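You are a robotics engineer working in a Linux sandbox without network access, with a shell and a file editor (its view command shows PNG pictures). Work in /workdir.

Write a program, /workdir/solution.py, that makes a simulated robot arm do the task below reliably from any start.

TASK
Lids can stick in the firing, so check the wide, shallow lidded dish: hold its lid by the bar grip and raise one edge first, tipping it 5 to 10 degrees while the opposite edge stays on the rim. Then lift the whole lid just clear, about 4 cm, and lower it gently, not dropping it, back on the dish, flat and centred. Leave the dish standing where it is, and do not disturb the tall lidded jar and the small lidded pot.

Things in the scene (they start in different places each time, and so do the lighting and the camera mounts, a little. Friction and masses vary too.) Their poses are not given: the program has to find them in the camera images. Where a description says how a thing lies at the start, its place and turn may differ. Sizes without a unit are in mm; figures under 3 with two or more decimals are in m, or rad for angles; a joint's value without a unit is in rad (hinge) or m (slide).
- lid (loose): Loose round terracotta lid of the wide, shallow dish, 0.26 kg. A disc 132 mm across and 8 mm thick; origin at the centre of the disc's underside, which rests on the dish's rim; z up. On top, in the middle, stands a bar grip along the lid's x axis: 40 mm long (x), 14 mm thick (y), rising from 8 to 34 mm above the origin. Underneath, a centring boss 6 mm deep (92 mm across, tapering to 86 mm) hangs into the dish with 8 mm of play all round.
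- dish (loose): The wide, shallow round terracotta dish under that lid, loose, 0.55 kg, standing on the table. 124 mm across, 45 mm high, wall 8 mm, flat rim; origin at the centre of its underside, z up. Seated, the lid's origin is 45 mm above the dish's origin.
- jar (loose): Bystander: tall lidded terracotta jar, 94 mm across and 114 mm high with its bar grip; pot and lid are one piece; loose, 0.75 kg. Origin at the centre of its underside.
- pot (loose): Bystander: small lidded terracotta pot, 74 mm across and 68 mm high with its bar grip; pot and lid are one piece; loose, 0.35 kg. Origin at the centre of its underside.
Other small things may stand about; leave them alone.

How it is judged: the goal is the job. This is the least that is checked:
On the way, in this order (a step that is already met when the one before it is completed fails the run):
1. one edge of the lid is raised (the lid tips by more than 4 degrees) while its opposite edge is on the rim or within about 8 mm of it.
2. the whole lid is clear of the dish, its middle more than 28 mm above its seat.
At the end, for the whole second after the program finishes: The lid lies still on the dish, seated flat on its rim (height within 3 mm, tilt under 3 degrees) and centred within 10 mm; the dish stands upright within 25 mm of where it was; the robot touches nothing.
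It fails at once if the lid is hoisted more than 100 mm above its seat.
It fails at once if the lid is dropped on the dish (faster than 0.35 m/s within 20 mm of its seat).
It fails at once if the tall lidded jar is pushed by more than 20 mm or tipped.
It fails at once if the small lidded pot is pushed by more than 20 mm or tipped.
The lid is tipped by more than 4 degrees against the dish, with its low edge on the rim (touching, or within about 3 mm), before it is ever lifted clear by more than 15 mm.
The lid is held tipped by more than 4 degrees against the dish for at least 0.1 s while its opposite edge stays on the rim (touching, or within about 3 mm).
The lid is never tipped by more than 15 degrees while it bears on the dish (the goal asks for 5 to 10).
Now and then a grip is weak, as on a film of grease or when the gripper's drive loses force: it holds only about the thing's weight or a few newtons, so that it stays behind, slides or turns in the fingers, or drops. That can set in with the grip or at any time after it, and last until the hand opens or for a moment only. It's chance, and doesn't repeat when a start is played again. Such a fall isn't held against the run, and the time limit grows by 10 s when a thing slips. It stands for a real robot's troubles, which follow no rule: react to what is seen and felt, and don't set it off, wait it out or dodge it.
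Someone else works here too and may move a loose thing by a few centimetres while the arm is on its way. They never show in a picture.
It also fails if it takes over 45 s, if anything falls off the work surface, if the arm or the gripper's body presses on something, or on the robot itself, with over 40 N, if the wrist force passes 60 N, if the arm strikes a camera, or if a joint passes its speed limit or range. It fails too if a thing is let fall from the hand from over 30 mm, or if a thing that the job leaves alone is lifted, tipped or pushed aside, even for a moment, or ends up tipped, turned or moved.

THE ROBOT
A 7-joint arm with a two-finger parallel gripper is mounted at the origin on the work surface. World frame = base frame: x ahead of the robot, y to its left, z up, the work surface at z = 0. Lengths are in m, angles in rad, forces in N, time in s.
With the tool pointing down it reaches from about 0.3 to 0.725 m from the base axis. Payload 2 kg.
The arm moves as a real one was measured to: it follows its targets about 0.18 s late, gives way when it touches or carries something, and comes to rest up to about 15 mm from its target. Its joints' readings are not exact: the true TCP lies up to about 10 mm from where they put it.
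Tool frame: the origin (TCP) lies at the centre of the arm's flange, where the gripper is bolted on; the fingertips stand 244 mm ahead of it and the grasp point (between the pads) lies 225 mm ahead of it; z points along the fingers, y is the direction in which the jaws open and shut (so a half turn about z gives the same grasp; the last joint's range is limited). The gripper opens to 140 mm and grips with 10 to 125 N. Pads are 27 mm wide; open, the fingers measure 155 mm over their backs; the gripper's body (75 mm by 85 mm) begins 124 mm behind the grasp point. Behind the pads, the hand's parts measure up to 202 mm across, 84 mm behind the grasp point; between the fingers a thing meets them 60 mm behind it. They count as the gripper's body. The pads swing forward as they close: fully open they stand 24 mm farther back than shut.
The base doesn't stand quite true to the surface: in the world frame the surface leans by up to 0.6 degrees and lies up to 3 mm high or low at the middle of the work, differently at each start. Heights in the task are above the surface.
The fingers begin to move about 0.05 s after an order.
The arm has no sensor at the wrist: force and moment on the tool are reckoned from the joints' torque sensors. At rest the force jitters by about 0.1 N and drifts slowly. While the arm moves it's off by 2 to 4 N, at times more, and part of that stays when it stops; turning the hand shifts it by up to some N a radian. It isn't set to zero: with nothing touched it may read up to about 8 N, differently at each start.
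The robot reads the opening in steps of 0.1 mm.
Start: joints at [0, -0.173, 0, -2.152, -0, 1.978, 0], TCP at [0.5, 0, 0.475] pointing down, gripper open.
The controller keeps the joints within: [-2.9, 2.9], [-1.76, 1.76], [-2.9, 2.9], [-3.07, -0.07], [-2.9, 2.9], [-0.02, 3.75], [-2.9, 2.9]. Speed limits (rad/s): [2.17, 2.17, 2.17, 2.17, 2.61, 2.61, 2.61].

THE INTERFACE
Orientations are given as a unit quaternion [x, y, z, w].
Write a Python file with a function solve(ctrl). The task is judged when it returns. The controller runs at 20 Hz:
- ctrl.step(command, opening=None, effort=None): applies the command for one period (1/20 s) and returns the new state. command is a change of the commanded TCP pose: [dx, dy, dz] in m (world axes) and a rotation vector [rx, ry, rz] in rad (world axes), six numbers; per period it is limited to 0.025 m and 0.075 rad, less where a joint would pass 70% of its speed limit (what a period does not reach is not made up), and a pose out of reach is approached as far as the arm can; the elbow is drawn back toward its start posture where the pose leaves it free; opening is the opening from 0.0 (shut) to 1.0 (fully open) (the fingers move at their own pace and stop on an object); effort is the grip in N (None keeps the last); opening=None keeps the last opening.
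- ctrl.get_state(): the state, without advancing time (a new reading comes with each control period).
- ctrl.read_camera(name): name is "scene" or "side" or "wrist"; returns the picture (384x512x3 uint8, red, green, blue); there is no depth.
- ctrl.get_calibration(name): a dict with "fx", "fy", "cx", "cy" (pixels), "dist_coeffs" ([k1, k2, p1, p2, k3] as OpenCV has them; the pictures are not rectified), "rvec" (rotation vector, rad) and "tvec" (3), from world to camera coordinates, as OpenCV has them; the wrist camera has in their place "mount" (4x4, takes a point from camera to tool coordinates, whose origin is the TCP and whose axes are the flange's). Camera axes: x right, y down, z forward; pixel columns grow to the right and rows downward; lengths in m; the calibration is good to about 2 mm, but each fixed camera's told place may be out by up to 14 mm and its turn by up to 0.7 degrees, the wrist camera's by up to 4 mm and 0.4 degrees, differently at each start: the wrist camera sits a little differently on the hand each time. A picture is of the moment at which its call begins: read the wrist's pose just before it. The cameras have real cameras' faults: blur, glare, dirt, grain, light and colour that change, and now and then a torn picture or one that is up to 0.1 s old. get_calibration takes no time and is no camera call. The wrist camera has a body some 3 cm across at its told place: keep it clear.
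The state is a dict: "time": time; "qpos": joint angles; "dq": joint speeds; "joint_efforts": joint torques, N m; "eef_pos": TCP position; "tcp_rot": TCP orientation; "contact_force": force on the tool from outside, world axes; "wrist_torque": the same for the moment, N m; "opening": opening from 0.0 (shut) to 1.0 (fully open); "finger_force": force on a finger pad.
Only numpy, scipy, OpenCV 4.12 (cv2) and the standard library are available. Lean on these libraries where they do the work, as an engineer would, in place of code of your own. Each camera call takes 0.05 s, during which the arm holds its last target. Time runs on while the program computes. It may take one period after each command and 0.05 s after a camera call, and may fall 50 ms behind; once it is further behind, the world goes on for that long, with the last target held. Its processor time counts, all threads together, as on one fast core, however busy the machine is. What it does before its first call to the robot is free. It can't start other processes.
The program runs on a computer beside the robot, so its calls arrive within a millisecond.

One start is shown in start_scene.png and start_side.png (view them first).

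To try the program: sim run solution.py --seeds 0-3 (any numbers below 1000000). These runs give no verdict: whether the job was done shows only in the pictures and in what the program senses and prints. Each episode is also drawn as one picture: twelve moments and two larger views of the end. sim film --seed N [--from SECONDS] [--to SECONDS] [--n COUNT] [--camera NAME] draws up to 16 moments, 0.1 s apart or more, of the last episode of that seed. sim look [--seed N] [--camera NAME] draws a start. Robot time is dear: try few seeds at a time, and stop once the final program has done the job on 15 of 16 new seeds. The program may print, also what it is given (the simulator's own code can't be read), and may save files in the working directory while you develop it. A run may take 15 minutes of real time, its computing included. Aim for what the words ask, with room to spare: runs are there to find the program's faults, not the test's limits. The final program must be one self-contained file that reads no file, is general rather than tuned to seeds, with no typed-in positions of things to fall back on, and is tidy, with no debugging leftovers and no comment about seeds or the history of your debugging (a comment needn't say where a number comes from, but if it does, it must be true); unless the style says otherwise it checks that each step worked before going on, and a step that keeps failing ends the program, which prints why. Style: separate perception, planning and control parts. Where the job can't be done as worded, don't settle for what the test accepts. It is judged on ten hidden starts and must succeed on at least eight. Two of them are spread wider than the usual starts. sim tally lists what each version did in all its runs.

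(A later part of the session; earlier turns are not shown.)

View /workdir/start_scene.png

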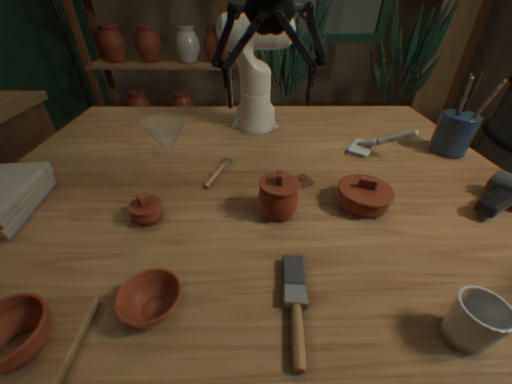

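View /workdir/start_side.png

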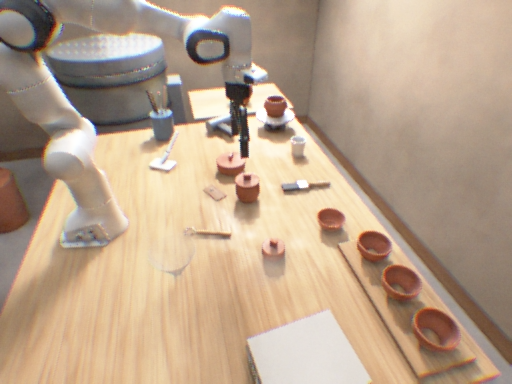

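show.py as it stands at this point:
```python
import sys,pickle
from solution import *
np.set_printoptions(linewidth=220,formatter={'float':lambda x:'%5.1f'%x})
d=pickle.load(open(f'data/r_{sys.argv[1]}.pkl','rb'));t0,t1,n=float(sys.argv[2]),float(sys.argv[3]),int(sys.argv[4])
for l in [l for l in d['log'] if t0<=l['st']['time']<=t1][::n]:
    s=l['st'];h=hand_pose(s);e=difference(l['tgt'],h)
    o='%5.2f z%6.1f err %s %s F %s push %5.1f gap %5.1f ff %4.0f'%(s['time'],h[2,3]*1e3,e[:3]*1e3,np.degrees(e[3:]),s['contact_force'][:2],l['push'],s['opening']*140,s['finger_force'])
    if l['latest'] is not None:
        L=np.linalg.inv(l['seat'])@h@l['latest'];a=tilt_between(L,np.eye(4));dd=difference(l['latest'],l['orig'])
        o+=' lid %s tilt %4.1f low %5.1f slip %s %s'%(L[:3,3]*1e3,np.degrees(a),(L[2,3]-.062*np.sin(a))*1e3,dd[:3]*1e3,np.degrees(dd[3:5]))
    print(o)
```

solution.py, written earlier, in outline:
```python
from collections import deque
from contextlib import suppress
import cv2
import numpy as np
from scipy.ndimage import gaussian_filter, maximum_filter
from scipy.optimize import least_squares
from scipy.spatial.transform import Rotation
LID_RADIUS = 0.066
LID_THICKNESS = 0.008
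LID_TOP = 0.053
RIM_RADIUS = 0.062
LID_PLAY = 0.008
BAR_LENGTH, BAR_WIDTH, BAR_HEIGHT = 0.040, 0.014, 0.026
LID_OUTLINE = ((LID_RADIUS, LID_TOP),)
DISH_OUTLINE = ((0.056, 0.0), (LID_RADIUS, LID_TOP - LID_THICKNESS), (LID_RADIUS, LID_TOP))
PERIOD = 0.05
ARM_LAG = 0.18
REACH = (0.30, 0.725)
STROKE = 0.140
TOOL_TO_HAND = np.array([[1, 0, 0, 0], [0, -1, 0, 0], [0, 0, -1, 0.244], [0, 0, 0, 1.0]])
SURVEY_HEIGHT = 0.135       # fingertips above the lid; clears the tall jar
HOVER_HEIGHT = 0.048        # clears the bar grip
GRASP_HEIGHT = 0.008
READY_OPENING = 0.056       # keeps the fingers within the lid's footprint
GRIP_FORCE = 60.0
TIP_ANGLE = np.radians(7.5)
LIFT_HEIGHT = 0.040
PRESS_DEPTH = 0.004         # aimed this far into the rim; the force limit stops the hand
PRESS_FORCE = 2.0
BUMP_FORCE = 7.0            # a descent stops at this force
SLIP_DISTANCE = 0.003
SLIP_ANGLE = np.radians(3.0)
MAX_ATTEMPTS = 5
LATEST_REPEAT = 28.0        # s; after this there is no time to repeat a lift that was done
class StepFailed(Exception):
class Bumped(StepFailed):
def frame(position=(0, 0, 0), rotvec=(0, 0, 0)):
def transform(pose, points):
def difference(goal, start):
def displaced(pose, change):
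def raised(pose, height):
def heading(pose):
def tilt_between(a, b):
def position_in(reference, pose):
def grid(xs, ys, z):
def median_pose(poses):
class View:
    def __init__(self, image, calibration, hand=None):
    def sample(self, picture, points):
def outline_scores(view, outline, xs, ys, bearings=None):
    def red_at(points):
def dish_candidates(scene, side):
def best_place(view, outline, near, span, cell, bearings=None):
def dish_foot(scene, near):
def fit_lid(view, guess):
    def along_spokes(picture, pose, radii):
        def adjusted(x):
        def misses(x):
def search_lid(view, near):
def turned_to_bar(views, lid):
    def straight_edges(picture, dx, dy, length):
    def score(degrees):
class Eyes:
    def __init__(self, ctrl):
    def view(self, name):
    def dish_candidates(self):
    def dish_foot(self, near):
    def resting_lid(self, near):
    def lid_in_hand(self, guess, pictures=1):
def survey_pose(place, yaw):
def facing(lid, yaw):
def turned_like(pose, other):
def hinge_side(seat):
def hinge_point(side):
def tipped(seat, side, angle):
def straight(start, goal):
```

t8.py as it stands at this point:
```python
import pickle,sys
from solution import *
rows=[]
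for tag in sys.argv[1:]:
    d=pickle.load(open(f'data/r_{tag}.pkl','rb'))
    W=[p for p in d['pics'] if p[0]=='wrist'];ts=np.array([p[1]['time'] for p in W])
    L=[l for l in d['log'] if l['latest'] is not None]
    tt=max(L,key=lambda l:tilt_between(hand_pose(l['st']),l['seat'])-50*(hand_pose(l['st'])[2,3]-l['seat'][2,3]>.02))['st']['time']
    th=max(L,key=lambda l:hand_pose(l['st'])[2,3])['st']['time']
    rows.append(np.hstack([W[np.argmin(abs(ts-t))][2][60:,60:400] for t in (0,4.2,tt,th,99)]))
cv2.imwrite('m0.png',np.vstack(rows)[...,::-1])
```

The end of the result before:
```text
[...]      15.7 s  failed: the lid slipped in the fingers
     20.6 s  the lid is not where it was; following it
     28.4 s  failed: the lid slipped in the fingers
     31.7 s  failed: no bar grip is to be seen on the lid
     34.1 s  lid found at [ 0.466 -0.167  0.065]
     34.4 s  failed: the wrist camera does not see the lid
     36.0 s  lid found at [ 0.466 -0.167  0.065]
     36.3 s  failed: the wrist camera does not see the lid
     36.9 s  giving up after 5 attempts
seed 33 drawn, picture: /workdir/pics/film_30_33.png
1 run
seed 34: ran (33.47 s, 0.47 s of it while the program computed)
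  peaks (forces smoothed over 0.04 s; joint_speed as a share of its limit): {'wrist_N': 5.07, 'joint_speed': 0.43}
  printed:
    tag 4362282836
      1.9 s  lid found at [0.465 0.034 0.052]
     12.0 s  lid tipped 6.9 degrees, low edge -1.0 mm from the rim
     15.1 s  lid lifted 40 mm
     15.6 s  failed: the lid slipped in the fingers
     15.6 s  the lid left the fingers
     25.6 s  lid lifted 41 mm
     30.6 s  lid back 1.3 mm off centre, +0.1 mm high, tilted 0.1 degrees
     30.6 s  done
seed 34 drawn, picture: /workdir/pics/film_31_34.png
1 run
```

```bash
cd /workdir; python3 show.py 4221336105 23 27 3; echo; python3 show.py 4271764972 7.5 10.5 2; echo; python3 show.py 4271764972 19.5 22.5 3;echo; python3 show.py 4271764972 40 44 4; echo; python3 show.py 4322249101 14.4 31 5; cat > t9.py <<'E'
import pickle,sys
from solution import *
rows=[]
for a in sys.argv[1:]:
    tag,ts=a.split(':');d=pickle.load(open(f'data/r_{tag}.pkl','rb'))
    W=[p for p in d['pics'] if p[0]=='wrist'];T=np.array([p[1]['time'] for p in W]);row=[]
    for t in ts.split(','):
        p=W[np.argmin(abs(T-float(t)))];im=p[2][60:,40:400];im=np.clip(im*(170/np.percentile(im,85)),0,255).astype('u1').copy()
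        cv2.putText(im,'%.2f'%p[1]['time'],(5,20),0,.6,(255,255,255),2);row.append(im)
    rows.append(np.hstack(row))
cv2.imwrite('m0.png',np.vstack(rows)[...,::-1])
E
python3 t9.py 4221336105:23.5,25,25.5,25.8,30 4271764972:8.3,9.2,9.6,20.5,21.8 4271764972:40.3,40.8,43.5,46,47.7 4322249101:15,15.6,20.5,27.5,28.3 4322249101:26,31.6,34,34.3,36.2
```

View /workdir/m0.png

```text
23.01 z  63.5 err [  0.4   0.3   0.8] [  0.1  -0.0  -0.0] F [ -3.9  -4.3] push  -1.0 gap  31.6 ff    0
23.16 z  63.5 err [  0.2  -0.0   0.8] [  0.1   0.0  -0.1] F [ -4.9  -4.2] push   0.4 gap  21.2 ff    1
23.31 z  64.0 err [  0.8  -0.2   0.4] [  0.1  -0.1  -0.0] F [ -2.4  -4.5] push  -4.0 gap  12.0 ff   40
23.46 z  64.0 err [  0.9  -0.2   0.4] [  0.1  -0.1  -0.0] F [ -2.1  -4.7] push  -3.6 gap  11.0 ff   60
23.61 z  64.0 err [  0.8  -0.2   0.4] [  0.1  -0.1  -0.0] F [ -2.9  -4.5] push  -0.6 gap  13.6 ff    8
23.91 z  64.0 err [  0.8  -0.1   0.3] [  0.1  -0.1  -0.0] F [ -3.1  -4.3] push  -1.2 gap  13.7 ff    7 lid [  1.7   0.1  -0.0] tilt  0.1 low  -0.1 slip [  0.0   0.0   0.0] [  0.0   0.0]
24.06 z  64.0 err [  0.7   0.7   0.2] [  0.0  -0.1  -0.0] F [ -3.2  -4.4] push  -1.1 gap  13.7 ff    7 lid [  1.7   0.1  -0.0] tilt  0.1 low  -0.1 slip [  0.0   0.0   0.0] [  0.0   0.0]
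24.26 z  64.0 err [  0.6   1.6  -0.0] [ -0.1  -0.0  -0.0] F [ -3.2  -4.4] push  -1.1 gap  13.7 ff    7 lid [  1.7   0.1  -0.0] tilt  0.1 low  -0.1 slip [  0.0  -0.0   0.0] [  0.1   0.0]
24.46 z  64.0 err [  0.3   1.1  -0.1] [ -0.1  -0.1  -0.0] F [ -4.3  -4.2] push  -0.9 gap  13.7 ff    7 lid [  1.3   0.2  -0.1] tilt  0.2 low  -0.4 slip [  0.2  -0.0  -0.1] [ -0.1  -0.3]
24.61 z  64.0 err [ -0.1   0.8  -0.6] [ -0.3  -0.5  -0.1] F [ -4.5  -4.7] push   0.2 gap  13.7 ff    7 lid [  0.9   0.3  -0.1] tilt  0.2 low  -0.4 slip [  0.2  -0.0  -0.1] [ -0.1  -0.3]
24.81 z  64.0 err [ -1.7   1.3  -1.3] [ -0.5  -0.8  -0.1] F [ -4.6  -3.9] push  -0.5 gap  13.7 ff    7 lid [  1.4   1.8  -0.0] tilt  0.1 low  -0.2 slip [  1.0  -0.0   0.0] [ -0.1  -0.1]
24.96 z  62.8 err [ -3.4   2.1  -0.8] [ -0.3  -0.7  -0.1] F [ -4.8  -4.2] push  -0.4 gap  14.0 ff    7 lid [  1.3   3.6  -1.2] tilt  1.0 low  -2.3 slip [  1.0  -0.0   0.0] [ -0.1  -0.1]
25.16 z  61.7 err [ -4.0   2.2   1.0] [ -0.0  -0.5  -0.1] F [ -2.7  -4.2] push  -0.7 gap  14.5 ff    7 lid [  1.1   3.6  -0.9] tilt  1.1 low  -2.2 slip [  0.9  -0.4   1.3] [ -1.2  -0.1]
25.51 z  64.3 err [ -2.1   2.0  -0.7] [  0.4   0.2   0.0] F [ -2.9  -5.8] push  -1.2 gap  14.7 ff    7 lid [  1.3   1.2   2.4] tilt  1.0 low   1.3 slip [  0.3  -0.9   2.0] [ -2.9   0.4]
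25.66 z  64.8 err [ -2.4   2.4   0.4] [ -0.0  -0.7   0.0] F [ -2.5  -4.8] push  -0.7 gap  15.0 ff    7 lid [  1.5   1.1   3.0] tilt  1.7 low   1.2 slip [  0.3  -0.9   2.0] [ -2.9   0.4]
26.01 z  66.0 err [  1.1  -0.3  -0.5] [  0.1   0.1  -0.0] F [ -3.7  -4.7] push  -0.9 gap  15.3 ff    7 lid [  1.0  -1.6   1.2] tilt  0.3 low   0.9 slip [  0.0   0.0   0.0] [  0.0   0.0]
26.16 z  66.2 err [  1.6  -0.1  -0.8] [  0.0   0.3  -0.1] F [ -4.2  -4.9] push   0.4 gap  15.3 ff    6 lid [  0.9  -1.6   1.5] tilt  0.3 low   1.1 slip [  0.0   0.0   0.0] [  0.0   0.0]
26.31 z  66.2 err [  1.9   0.1  -0.8] [ -0.0   0.3  -0.1] F [ -4.3  -5.1] push   0.5 gap  15.3 ff    6 lid [  0.9  -1.6   1.5] tilt  0.3 low   1.1 slip [  0.0   0.0   0.0] [  0.0   0.0]
26.46 z  66.2 err [  1.8   0.1  -0.8] [ -0.0   0.3  -0.1] F [ -4.5  -5.3] push   0.9 gap  15.3 ff    6 lid [  0.8  -1.6   1.5] tilt  0.3 low   1.1 slip [  0.0   0.0   0.0] [  0.0   0.0]
26.61 z  66.2 err [  1.6  -0.4  -0.8] [ -0.0   0.3  -0.1] F [ -5.0  -4.8] push   0.3 gap  15.3 ff    6 lid [  0.3  -1.5   1.5] tilt  0.4 low   1.1 slip [  0.0   0.0   0.0] [  0.0   0.0]
26.76 z  66.2 err [  1.3  -1.1  -0.7] [ -0.1   0.3  -0.2] F [ -4.3  -5.7] push  -0.3 gap  15.3 ff    7 lid [ -0.4  -1.6   1.5] tilt  0.3 low   1.1 slip [  0.0   0.0   0.0] [  0.0   0.0]
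26.91 z  66.1 err [  1.0  -1.8  -0.6] [ -0.1   0.3  -0.3] F [ -4.5  -6.0] push   0.6 gap  15.3 ff    7 lid [ -1.2  -1.6   1.4] tilt  0.3 low   1.1 slip [  0.0   0.0   0.0] [  0.0   0.0]

 7.54 z  66.6 err [ -0.3  -0.0  -0.2] [  0.0  -0.0  -0.0] F [ -0.0  -1.1] push  -1.9 gap  12.0 ff   39
 7.64 z  66.6 err [ -0.3  -0.1  -0.2] [  0.0  -0.0   0.0] F [ -0.7  -1.1] push  -1.7 gap  10.9 ff   61
 7.74 z  66.6 err [ -0.3  -0.1  -0.2] [  0.0  -0.1   0.0] F [ -0.7  -1.0] push  -1.8 gap  10.9 ff   61
 7.84 z  66.6 err [ -0.3  -0.1  -0.1] [  0.0  -0.1   0.0] F [  0.0  -0.8] push  -1.9 gap  12.9 ff   22
 8.09 z  66.6 err [ -0.3  -0.1  -0.2] [  0.0  -0.1   0.0] F [ -0.1  -0.7] push  -1.8 gap  12.9 ff   22 lid [  0.1   0.3   0.6] tilt  0.2 low   0.4 slip [  0.0   0.0   0.0] [  0.0   0.0]
 8.19 z  66.6 err [ -0.3  -0.2  -0.3] [  0.0   0.0   0.0] F [ -0.3  -0.8] push  -1.8 gap  12.9 ff   22 lid [  0.1   0.3   0.6] tilt  0.2 low   0.4 slip [  0.0   0.0   0.0] [  0.0   0.0]
 8.29 z  66.6 err [ -0.2  -0.2  -0.4] [  0.0   0.1   0.0] F [ -0.3  -0.8] push  -1.5 gap  12.9 ff   22 lid [  0.1   0.3   0.6] tilt  0.2 low   0.4 slip [  0.0   0.0   0.0] [  0.0   0.0]
 8.44 z  66.5 err [ -0.2  -0.2  -0.5] [ -0.0   0.2  -0.0] F [ -0.3  -0.9] push  -1.4 gap  12.9 ff   22 lid [  0.0   0.3   0.5] tilt  0.1 low   0.4 slip [  0.0   0.0  -0.0] [ -0.2   0.0]
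 8.54 z  66.5 err [ -0.2  -0.3  -0.6] [  0.0   0.1  -0.0] F [ -0.1  -0.8] push  -1.1 gap  12.9 ff   22 lid [  0.0   0.4   0.5] tilt  0.1 low   0.4 slip [  0.0   0.0  -0.0] [ -0.2   0.0]
 8.69 z  66.5 err [ -0.2  -0.3  -0.7] [  0.1   0.1  -0.0] F [ -0.1  -1.0] push  -1.1 gap  12.9 ff   22 lid [  0.0   0.3   0.5] tilt  0.3 low   0.2 slip [ -0.0  -0.0   0.0] [  0.1   0.0]
 8.79 z  66.5 err [ -0.3  -0.3  -1.0] [  0.4  -0.2   0.0] F [ -0.3  -0.9] push  -0.8 gap  12.9 ff   22 lid [  0.0   0.3   0.5] tilt  0.3 low   0.2 slip [ -0.0  -0.0   0.0] [  0.1   0.0]
 8.89 z  66.4 err [ -0.3  -0.3  -1.3] [  0.6  -0.4   0.0] F [  0.5  -0.4] push  -0.5 gap  12.9 ff   22 lid [  0.1   0.2   0.4] tilt  0.2 low   0.2 slip [ -0.0  -0.0   0.0] [  0.1   0.0]
 9.04 z  66.3 err [ -0.3  -0.2  -1.8] [  1.0  -0.7   0.1] F [  0.2   0.8] push  -0.3 gap  12.9 ff   22 lid [  0.2  -0.0   0.4] tilt  0.2 low   0.1 slip [  0.0   0.1  -0.0] [  0.1   0.1]
 9.14 z  66.3 err [ -0.3   0.7  -2.2] [  1.3  -1.0   0.2] F [  0.2   1.0] push  -0.1 gap  12.9 ff   22 lid [  0.8  -0.8   0.3] tilt  0.3 low  -0.0 slip [  0.0   0.1  -0.0] [  0.1   0.1]
 9.29 z  66.1 err [ -1.2   2.1  -1.6] [  1.0  -1.0   0.9] F [  0.1   1.5] push   2.2 gap  12.9 ff   22 lid [  2.3  -1.4  -0.0] tilt  0.9 low  -1.0 slip [ -0.0   0.0  -0.0] [  0.1  -0.0]
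 9.39 z  65.4 err [ -2.2   2.7  -0.2] [  1.1  -1.1   0.9] F [ -0.1   0.7] push   2.5 gap  12.9 ff   22 lid [  3.4  -1.3  -0.7] tilt  1.5 low  -2.3 slip [ -0.0   0.0  -0.0] [  0.1  -0.0]
 9.49 z  64.2 err [ -3.5   3.3   1.6] [  0.9  -1.0   0.8] F [ -6.4   4.0] push  26.0 gap  11.0 ff   65 lid [  4.7  -1.0  -2.0] tilt  2.2 low  -4.4 slip [ -0.0   0.0  -0.0] [  0.1  -0.0]
 9.79 z  65.9 err [  0.1   0.1  -0.2] [ -0.1   0.2  -0.1] F [ -0.0   0.1] push   2.5 gap  11.0 ff   61 lid [  1.7  -2.0   1.7] tilt  2.1 low  -0.5 slip [  0.0   0.0   0.0] [  0.0   0.0]
 9.89 z  65.9 err [  0.1   0.9  -0.2] [ -0.6   0.6   0.0] F [ -0.3   0.0] push   2.4 gap  11.0 ff   61 lid [  1.7  -1.9   1.7] tilt  2.1 low  -0.5 slip [  0.0   0.0   0.0] [  0.0   0.0]
 9.99 z  65.9 err [  0.1   1.8  -0.2] [ -1.1   1.1   0.1] F [  0.1  -0.6] push   2.4 gap  11.0 ff   61 lid [  1.6  -1.8   1.7] tilt  2.1 low  -0.5 slip [  0.0   0.0   0.0] [  0.0   0.0]
10.09 z  65.9 err [  0.5   2.2  -0.3] [ -1.3   1.3  -0.1] F [  1.0  -0.9] push  -0.3 gap  11.0 ff   61 lid [  1.1  -1.8   1.7] tilt  1.9 low  -0.3 slip [  0.0   0.0   0.0] [  0.0   0.0]
10.19 z  65.4 err [  1.8   0.9   0.2] [ -0.9   0.9  -0.6] F [  2.2  -2.0] push  -0.6 gap  11.0 ff   61 lid [ -0.8  -1.7   1.3] tilt  1.3 low  -0.2 slip [  0.0   0.0   0.0] [  0.0   0.0]
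10.29 z  64.6 err [  3.0  -1.1   1.0] [ -0.5   0.3  -0.8] F [  0.8  -1.1] push   0.4 gap  11.0 ff   61 lid [ -3.0  -1.1   0.7] tilt  0.6 low  -0.0 slip [  0.0   0.0   0.0] [  0.0   0.0]
10.39 z  64.3 err [  2.8  -2.5   1.3] [ -0.2  -0.1  -0.6] F [  0.9  -0.7] push  -0.7 gap  11.0 ff   61 lid [ -3.8   0.1   0.4] tilt  0.2 low   0.2 slip [  0.0   0.0   0.0] [  0.0   0.0]
10.49 z  64.4 err [  2.0  -3.1   1.2] [ -0.1  -0.2  -0.2] F [ -0.5  -0.7] push  -0.5 gap  11.0 ff   61 lid [ -3.6   1.1   0.5] tilt  0.2 low   0.2 slip [  0.0   0.0   0.0] [  0.0   0.0]

19.51 z  66.4 err [ -0.6  -0.2   0.1] [  0.0   0.1   0.0] F [  0.9  -0.5] push  -0.6 gap  10.9 ff   61
19.66 z  66.3 err [ -0.5  -0.2   0.2] [ -0.0   0.1   0.0] F [  1.2  -1.1] push  -1.3 gap  12.9 ff   22
19.96 z  66.3 err [ -0.5  -0.2   0.2] [ -0.0   0.1   0.0] F [  1.3  -1.1] push  -1.3 gap  12.9 ff   21 lid [ -0.4   1.0   0.4] tilt  0.3 low   0.0 slip [  0.0   0.0   0.0] [  0.0   0.0]
20.11 z  66.3 err [ -0.4  -0.5  -0.0] [ -0.1   0.2   0.0] F [  1.2  -0.8] push  -1.4 gap  12.9 ff   21 lid [ -0.4   1.0   0.4] tilt  0.3 low   0.0 slip [  0.0   0.0   0.0] [  0.0   0.0]
20.31 z  66.3 err [ -0.3  -1.1  -0.4] [ -0.2   0.3  -0.0] F [  1.3  -0.9] push  -1.2 gap  12.9 ff   21 lid [ -0.4   1.0   0.4] tilt  0.5 low  -0.1 slip [ -0.0  -0.0   0.0] [  0.2   0.2]
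20.46 z  66.3 err [ -0.3  -1.1  -0.4] [ -0.1   0.3   0.0] F [  0.9  -1.2] push  -1.0 gap  12.9 ff   21 lid [ -0.4   1.0   0.4] tilt  0.5 low  -0.2 slip [ -0.0  -0.0   0.0] [  0.2   0.2]
20.66 z  66.3 err [ -0.4  -1.2  -0.8] [  0.1   0.0   0.0] F [  0.8  -1.1] push  -1.2 gap  12.9 ff   21 lid [ -0.5   1.1   0.4] tilt  0.4 low   0.0 slip [ -0.0  -0.0   0.0] [  0.0   0.1]
20.86 z  66.2 err [ -0.3  -1.3  -1.1] [  0.4  -0.2   0.1] F [  1.4  -1.7] push  -0.9 gap  12.9 ff   21 lid [ -0.6   1.0   0.2] tilt  0.4 low  -0.2 slip [ -0.0  -0.0  -0.1] [  0.0  -0.1]
21.01 z  66.1 err [ -0.3  -1.5  -1.8] [  0.6  -0.7   0.6] F [  1.2  -0.2] push   1.1 gap  12.9 ff   21 lid [ -0.7   0.9   0.1] tilt  0.7 low  -0.7 slip [ -0.0  -0.0  -0.1] [  0.0  -0.1]
21.21 z  65.1 err [ -0.7  -1.3  -0.5] [  0.6  -1.0   1.1] F [ -0.5   1.9] push   2.2 gap  13.0 ff   21 lid [ -0.2   0.8  -0.7] tilt  1.0 low  -1.8 slip [  0.2  -0.2   0.1] [ -0.4  -0.3]
21.36 z  64.3 err [ -1.4  -1.0   1.1] [  0.5  -0.8   0.9] F [  1.0   1.1] push   1.2 gap  13.0 ff   21 lid [  0.5   0.8  -1.4] tilt  2.0 low  -3.6 slip [  0.2  -0.2   0.1] [ -0.4  -0.3]
21.56 z  65.6 err [ -0.9  -0.8   0.9] [  0.4  -0.6   0.4] F [  1.5   1.1] push   0.8 gap  13.0 ff   20 lid [ -0.9  -0.3   2.0] tilt  2.1 low  -0.3 slip [ -1.1  -0.5   2.3] [ -1.5  -0.3]
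21.91 z  66.8 err [  0.3   0.3  -0.0] [ -0.0   0.0  -0.0] F [  1.5  -0.1] push   0.5 gap  13.0 ff   20 lid [ -1.5  -2.9   3.6] tilt  4.1 low  -0.8 slip [  0.0   0.0   0.0] [  0.0   0.0]
22.06 z  66.8 err [  1.5   0.7  -0.0] [ -1.1   0.9  -0.1] F [  1.6  -0.4] push   0.2 gap  13.0 ff   20 lid [ -1.6  -3.0   3.6] tilt  4.1 low  -0.8 slip [  0.0   0.0   0.0] [  0.0   0.0]
22.21 z  66.6 err [  3.7   0.8   0.2] [ -2.4   2.0  -0.6] F [  1.7  -3.2] push  -0.9 gap  13.0 ff   20 lid [ -2.5  -3.1   3.4] tilt  3.7 low  -0.6 slip [  0.0   0.0   0.0] [  0.0   0.0]
22.36 z  65.4 err [  8.8  -2.4   1.4] [ -1.4   0.9  -1.1] F [  1.5  -1.7] push  -2.5 gap  13.0 ff   20 lid [ -8.3  -3.7   2.4] tilt  1.7 low   0.5 slip [  0.0   0.0   0.0] [  0.0   0.0]

40.02 z  76.6 err [  0.6  -0.1  -0.6] [ -0.0  -0.1  -0.1] F [  1.3  -0.1] push  -3.4 gap  10.9 ff   61 lid [  9.4  10.3  10.5] tilt  0.4 low  10.1 slip [  0.1  -0.1   0.2] [  0.1   0.3]
40.23 z  75.5 err [ -0.8  -0.1  -0.2] [ -0.0  -0.0  -0.0] F [  0.7   0.4] push  -2.3 gap  10.9 ff   61 lid [ 10.6  11.5   9.3] tilt  0.4 low   8.9 slip [  0.1  -0.1   0.2] [  0.1   0.3]
40.42 z  75.6 err [ -1.1   0.3  -0.3] [  0.0   0.0   0.0] F [ -0.2  -0.1] push   0.2 gap  15.7 ff    0 lid [ 11.1  11.4   9.5] tilt  0.3 low   9.1 slip [  0.1  -0.1   0.2] [  0.1   0.3]
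40.62 z  77.6 err [ -3.4   1.2  -2.3] [  0.1   0.3   0.0] F [  0.4   0.9] push  -1.1 gap  16.0 ff    0 lid [ 13.6  12.2  11.4] tilt  0.2 low  11.2 slip [  0.1  -0.1   0.2] [  0.1   0.3]
41.02 z  78.7 err [ -0.6  -0.3  -0.8] [ -0.6   0.1  -0.0] F [ -0.2  -1.6] push  -1.5 gap  10.3 ff   60 lid [  3.9   8.9  27.2] tilt 16.6 low   9.5 slip [  0.0   0.0   0.0] [  0.0   0.0]
41.23 z  79.3 err [ -3.3  -1.7  -5.3] [ -2.8   0.9  -0.2] F [ -2.0   0.1] push   3.5 gap  10.3 ff   61 lid [  4.5   9.3  27.7] tilt 15.0 low  11.7 slip [  0.0   0.0   0.0] [  0.0   0.0]
41.42 z  82.5 err [ -0.6  -1.8  -2.2] [  2.4  -0.2  -0.0] F [ -3.4  -0.1] push   8.1 gap  10.3 ff   61 lid [  3.3  12.1  30.8] tilt 10.6 low  19.3 slip [  0.0   0.0   0.0] [  0.0   0.0]
41.62 z  83.4 err [ -0.7   0.7  -3.0] [  1.1  -0.0   1.1] F [  1.2  -0.3] push   0.7 gap  19.8 ff    0 lid [  5.0  10.3  31.6] tilt 11.8 low  18.9 slip [  0.0   0.0   0.0] [  0.0   0.0]
41.83 z  83.5 err [  0.4  11.9  -3.2] [  0.0  -0.0   1.1] F [  0.8  -2.1] push  -0.8 gap  35.8 ff    0 lid [ 11.4   0.9  31.5] tilt 12.9 low  17.7 slip [  0.0   0.0   0.0] [  0.0   0.0]
42.02 z  83.6 err [ -1.4   2.5  -3.3] [ -0.1   0.1   0.1] F [  0.5  -1.3] push   1.2 gap  51.8 ff    0 lid [  6.9   9.1  31.8] tilt 13.1 low  17.8 slip [  0.0   0.0   0.0] [  0.0   0.0]
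42.23 z  83.6 err [ -2.4  -4.7  -3.3] [ -0.2   0.1  -0.6] F [ -0.7   0.2] push  -0.1 gap  56.0 ff    0 lid [  3.1  15.1  32.1] tilt 13.2 low  17.9 slip [  0.0   0.0   0.0] [  0.0   0.0]
42.42 z  83.6 err [ -2.0  -1.5  -0.9] [  0.6   0.1  -0.3] F [  1.1   0.8] push  -0.2 gap  56.0 ff    0
42.62 z  83.2 err [ -1.1   0.6  11.6] [  2.5   0.6   0.5] F [ -1.1   0.7] push   0.1 gap  56.0 ff    0
42.83 z  91.4 err [  0.7   4.2   9.6] [  1.1   0.2   0.6] F [  0.9  -0.5] push  -0.1 gap  56.0 ff    0
43.02 z 105.9 err [ -1.1   4.6  -4.9] [ -0.3   0.2   0.1] F [  0.8  -1.1] push   0.5 gap  56.0 ff    0
43.23 z 106.6 err [ -2.0  -3.4  -5.6] [ -0.5   0.2  -0.5] F [  0.7   0.0] push   0.5 gap  56.0 ff    0
43.42 z 103.5 err [ -1.0  -4.5  -2.5] [ -0.6  -0.1  -0.6] F [  0.2  -0.3] push   1.0 gap  56.0 ff    0
43.92 z 101.2 err [  0.0   0.0   2.3] [ -0.0  -0.0   0.0] F [  0.2  -0.4] push  -0.7 gap  56.0 ff    0

14.44 z 103.2 err [  1.0  -0.2  -0.3] [  0.0   0.1   0.0] F [  0.4  -1.3] push  -2.1 gap  10.7 ff   65 lid [ -4.1  20.5  40.1] tilt  0.7 low  39.3 slip [ -0.4  -0.1  -0.1] [  0.1   0.8]
14.74 z 103.3 err [  2.1  -1.2  -3.1] [  0.1   0.2   0.0] F [  0.7  -0.9] push  -2.3 gap  10.7 ff   65 lid [ -4.0  20.1  40.2] tilt  0.6 low  39.6 slip [ -0.4  -0.1  -0.1] [  0.1   0.6]
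15.04 z  98.4 err [  3.7  -3.6  -6.6] [  0.2   0.4  -0.1] F [  0.1   0.3] push  -1.8 gap  10.7 ff   65 lid [ -2.6  17.4  35.5] tilt  0.5 low  34.9 slip [ -0.3  -0.1  -0.0] [  0.2   0.7]
15.34 z  80.7 err [  6.6  -3.7   1.2] [  0.1   0.0   0.2] F [ -0.4  -0.4] push  -1.8 gap  10.7 ff   65 lid [ -3.4  12.9  17.6] tilt  0.8 low  16.8 slip [ -0.3  -0.1  -0.1] [  0.2   0.7]
15.79 z  75.3 err [ -0.6   0.3   0.2] [ -0.0  -0.0   0.0] F [ -1.1  -0.5] push  -1.9 gap  10.7 ff   65 lid [ -1.7   5.0  22.6] tilt  9.4 low  12.5 slip [  0.0   0.0   0.0] [  0.0   0.0]
16.04 z  74.4 err [  1.4   1.7  -2.6] [  2.6  -0.1   0.4] F [ -0.6   1.1] push  -1.5 gap  10.7 ff   65 lid [ -3.6   3.8  21.6] tilt  9.3 low  11.6 slip [  0.0   0.0   0.0] [  0.0   0.0]
16.29 z  70.6 err [  2.6   2.2  -5.4] [  3.4   0.2   1.0] F [ -4.9   0.4] push   9.5 gap  10.7 ff   66 lid [ -3.7   1.5  17.9] tilt  5.3 low  12.1 slip [  0.0   0.0   0.0] [  0.0   0.0]
16.54 z  72.2 err [ -3.4   6.1  -1.6] [ -1.3   0.1  -0.4] F [ -0.6  -0.2] push  -1.4 gap  15.9 ff    2 lid [ -5.7  -5.3  19.5] tilt  4.0 low  15.1 slip [  0.0   0.0   0.0] [  0.0   0.0]
16.79 z  71.2 err [ -8.7  -2.5  -0.6] [  0.1   0.0  -0.6] F [  0.0   0.4] push  -0.7 gap  35.8 ff    0 lid [  4.2  -2.8  18.7] tilt  5.4 low  12.8 slip [  0.0   0.0   0.0] [  0.0   0.0]
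17.04 z  68.8 err [ -2.5  -1.1   1.7] [  0.0  -0.2  -0.0] F [ -1.3  -0.6] push  -1.0 gap  55.8 ff    0 lid [ -1.1   0.6  16.2] tilt  5.4 low  10.4 slip [  0.0   0.0   0.0] [  0.0   0.0]
17.29 z  71.7 err [ -0.3   0.8  -1.1] [  0.1   0.1   0.3] F [ -1.3  -0.4] push   0.1 gap  56.0 ff    0
17.54 z  74.2 err [ -0.8   1.9   9.4] [ -0.8   0.2   0.0] F [ -0.6  -0.5] push  -0.6 gap  56.0 ff    0
17.79 z  91.2 err [ -2.0   2.5   9.0] [ -0.6   0.4  -0.3] F [ -0.8  -0.8] push   0.8 gap  56.0 ff    0
18.04 z 108.8 err [ -0.6  -2.2  -7.8] [  0.2   0.4  -0.0] F [  0.1   0.4] push   1.4 gap  56.0 ff    0
18.29 z 104.4 err [  4.4  -3.7  -3.4] [  0.1  -0.2   0.0] F [  0.6  -0.7] push   0.5 gap  56.0 ff    0
18.54 z 100.5 err [  4.8  -2.3   0.5] [ -0.0  -0.3   0.2] F [  0.0   0.2] push  -0.2 gap  56.0 ff    0
18.79 z 100.2 err [ -0.3   1.9   1.3] [ -0.1   0.1   0.5] F [ -1.0  -0.7] push  -1.0 gap  56.0 ff    0
19.04 z  99.9 err [-11.6  11.7   3.0] [ -0.4   0.4   0.5] F [  0.2  -0.5] push   0.3 gap  56.0 ff    0
19.29 z  99.8 err [ -6.2  -0.1   3.5] [ -0.2  -0.1  -0.4] F [ -0.9  -1.2] push  -1.1 gap  56.0 ff    0
19.54 z 106.0 err [  1.4  -3.4  -2.7] [  0.2   0.2  -0.2] F [ -0.5   0.6] push  -0.7 gap  56.0 ff    0
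19.79 z 106.3 err [  2.3  -1.4  -3.0] [  0.2   0.2   0.1] F [  1.6   0.8] push  -0.7 gap  56.0 ff    0
20.04 z 104.9 err [  3.2  -0.9  -1.6] [  0.1   0.1   0.1] F [  0.4   0.5] push  -0.2 gap  56.0 ff    0
20.29 z 102.0 err [  4.6  -1.4   1.3] [ -0.0  -0.3   0.1] F [ -0.3  -2.3] push   0.7 gap  56.0 ff    0
20.80 z 102.7 err [  6.3  -2.7   2.1] [ -1.2  -0.9   0.2] F [ -0.6   0.4] push   0.6 gap  56.0 ff    0
21.05 z 108.0 err [  3.3   2.3   2.0] [ -2.5  -1.7   0.2] F [  0.7   0.8] push   1.0 gap  56.0 ff    0
21.30 z 108.0 err [ -6.5  -0.4   3.3] [ -0.0  -0.5  -0.1] F [  0.3   0.5] push  -0.3 gap  56.0 ff    0
21.55 z 109.4 err [ -1.4  -1.8   1.9] [  0.4   0.0   0.0] F [ -0.8   0.6] push  -0.3 gap  56.0 ff    0
22.01 z 113.5 err [ -0.1   1.1  -2.2] [  0.5   0.5   0.4] F [ -0.3  -0.6] push  -0.2 gap  56.0 ff    0
22.26 z 112.4 err [  1.5   0.4  -4.1] [  0.4   0.3   0.3] F [ -0.5  -0.9] push  -1.5 gap  56.0 ff    0
22.51 z 107.3 err [  4.0  -1.4  -8.7] [  0.1  -0.3   0.0] F [  0.0  -0.3] push   1.7 gap  56.0 ff    0
22.76 z  91.1 err [  1.0  -3.0  -4.8] [ -0.5  -0.2  -0.4] F [ -0.4  -0.8] push   1.5 gap  56.0 ff    0
23.01 z  77.5 err [  0.0  -1.6  -1.4] [ -0.4  -0.3  -0.8] F [ -0.5  -0.6] push  -0.9 gap  56.0 ff    0
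23.26 z  72.9 err [ -0.3  -0.3  -0.5] [ -0.0  -0.1  -0.2] F [ -0.9  -0.5] push  -0.2 gap  56.0 ff    0
23.72 z  72.1 err [  0.0   0.2   0.2] [  0.0   0.1   0.2] F [ -0.1  -0.6] push  -0.4 gap  56.0 ff    0
23.97 z  72.0 err [  0.6   1.8  -0.5] [  1.0   0.6   1.9] F [ -0.9   0.5] push  -0.8 gap  56.0 ff    0
24.22 z  70.6 err [  2.0   2.9   0.8] [  0.8   0.2   0.3] F [ -0.1   0.2] push   0.1 gap  56.0 ff    0
24.47 z  70.0 err [  2.0   0.9   1.5] [  0.1   0.2  -0.1] F [ -1.4   0.9] push   0.5 gap  56.0 ff    0
24.72 z  71.3 err [  0.6   1.4   0.1] [  0.1   0.3  -0.1] F [ -0.7   0.6] push   0.2 gap  56.0 ff    0
24.97 z  71.7 err [  0.0   0.5  -0.2] [  0.0   0.1  -0.1] F [ -0.4  -1.0] push  -0.7 gap  52.6 ff    0
25.22 z  71.0 err [ -0.1  -0.1   0.4] [ -0.0  -0.0  -0.1] F [ -0.1   1.4] push  -1.3 gap  35.1 ff    0
25.47 z  71.2 err [ -0.2  -0.0   0.3] [ -0.0  -0.0  -0.1] F [ -0.7   0.5] push  -1.8 gap  17.6 ff    0
25.72 z  71.7 err [ -0.4  -0.1  -0.3] [ -0.0  -0.1  -0.0] F [  0.5  -0.1] push  -0.9 gap  10.7 ff   60
25.97 z  71.7 err [ -0.4  -0.1  -0.3] [ -0.0  -0.1  -0.0] F [  0.5  -0.3] push  -0.8 gap  10.7 ff   60
26.37 z  71.7 err [ -0.4  -0.1   0.5] [ -0.0  -0.1  -0.0] F [  0.6  -0.3] push  -0.9 gap  10.7 ff   60 lid [ -0.1  -7.5   7.4] tilt  8.5 low  -1.8 slip [  0.0   0.0   0.0] [  0.0   0.0]
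26.67 z  71.8 err [ -0.4  -0.0   5.2] [ -0.0  -0.1  -0.0] F [  0.9  -0.1] push  -2.3 gap  10.7 ff   60 lid [ -0.1  -7.4   7.6] tilt  8.5 low  -1.6 slip [ -0.0   0.1   0.1] [  0.0   0.2]
26.97 z  73.1 err [  1.0  -0.4  10.7] [ -0.2  -0.5   0.2] F [ -0.4  -1.4] push  -4.1 gap  10.7 ff   60 lid [ -0.9  -6.2   8.7] tilt  8.0 low   0.0 slip [  0.0  -0.1  -0.1] [  0.1  -0.0]
27.27 z  86.3 err [ -1.2   0.5   3.3] [  0.0  -0.1   0.2] F [ -1.5  -0.1] push  -4.3 gap  10.7 ff   60 lid [ -0.3  -8.4  21.8] tilt  8.6 low  12.6 slip [ -0.0   0.0  -0.1] [ -0.0   0.0]
27.57 z  92.5 err [ -0.4   0.2  -1.1] [  0.0  -0.0   0.1] F [ -0.4   0.1] push  -3.4 gap  10.7 ff   60 lid [ -0.8  -7.7  28.1] tilt  8.7 low  18.7 slip [ -0.0   0.1  -0.1] [ -0.2  -0.3]
27.87 z  91.7 err [  0.9  -0.3   1.6] [  0.6   0.4   0.0] F [ -0.6   0.7] push  -3.5 gap  10.7 ff   60 lid [ -1.2  -5.4  27.4] tilt  8.1 low  18.6 slip [ -0.1   0.1  -0.0] [ -0.1  -0.1]
28.17 z  97.1 err [  3.0   0.4   0.5] [  1.2   0.8   0.1] F [ -2.0  -0.4] push  -3.6 gap  10.7 ff   60 lid [ -2.9  -2.2  32.5] tilt  6.1 low  26.0 slip [ -0.0   0.0  -0.2] [ -0.2  -0.0]
28.62 z 105.5 err [ -0.8   0.4  -1.5] [  0.4  -0.3  -0.1] F [ -0.7  -1.2] push  -4.7 gap  10.7 ff   60 lid [ -6.4   3.5  51.9] tilt 21.0 low  29.7 slip [  0.0   0.0   0.0] [  0.0   0.0]
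28.87 z 105.2 err [  0.4  -1.0  -7.3] [  1.6  -1.0   0.1] F [  0.6  -0.6] push  -4.0 gap  10.7 ff   60 lid [ -5.2   4.6  51.5] tilt 19.2 low  31.1 slip [  0.0   0.0   0.0] [  0.0   0.0]
29.12 z  98.6 err [  0.9  -2.1 -10.0] [  1.7  -1.2   0.0] F [  0.0  -0.4] push  -1.7 gap  10.7 ff   60 lid [ -3.3   4.7  44.9] tilt 14.5 low  29.3 slip [  0.0   0.0   0.0] [  0.0   0.0]
29.37 z  80.8 err [  1.5  -0.9  -2.4] [  1.8  -1.1  -0.1] F [  0.1   0.6] push  -3.6 gap  10.7 ff   60 lid [ -2.8   3.2  26.8] tilt  9.3 low  16.8 slip [  0.0   0.0   0.0] [  0.0   0.0]
29.62 z  80.6 err [  0.6   2.5  -2.8] [ -1.4   1.0   0.3] F [ -2.2  -1.1] push  -1.2 gap  10.7 ff   60 lid [ -4.8   1.2  26.3] tilt  5.6 low  20.3 slip [  0.0   0.0   0.0] [  0.0   0.0]
29.87 z  80.1 err [ -1.5  -2.8  -2.2] [ -0.3   0.6  -1.3] F [ -0.1  -1.1] push  -1.5 gap  27.8 ff    0 lid [  0.2   3.3  25.9] tilt  6.8 low  18.7 slip [  0.0   0.0   0.0] [  0.0   0.0]
30.12 z  80.0 err [ -2.3  -3.2  -2.2] [ -0.1   0.3  -0.5] F [  1.0  -1.4] push  -0.5 gap  47.8 ff    0 lid [  1.2   3.1  26.0] tilt  7.1 low  18.3 slip [  0.0   0.0   0.0] [  0.0   0.0]
30.37 z  79.5 err [ -1.1  -0.7  -1.7] [ -0.0   0.2  -0.1] F [ -0.2  -1.5] push  -0.7 gap  56.0 ff    0 lid [ -1.3   2.3  25.4] tilt  7.2 low  17.7 slip [  0.0   0.0   0.0] [  0.0   0.0]
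30.62 z  77.8 err [  2.2   3.0   8.0] [ -2.0   1.4  -0.1] F [ -1.2  -0.5] push  -0.2 gap  56.0 ff    0
30.87 z  86.8 err [ -0.4   1.8  13.4] [ -2.3   1.7  -0.4] F [ -1.1  -1.7] push  -1.8 gap  56.0 ff    0
```

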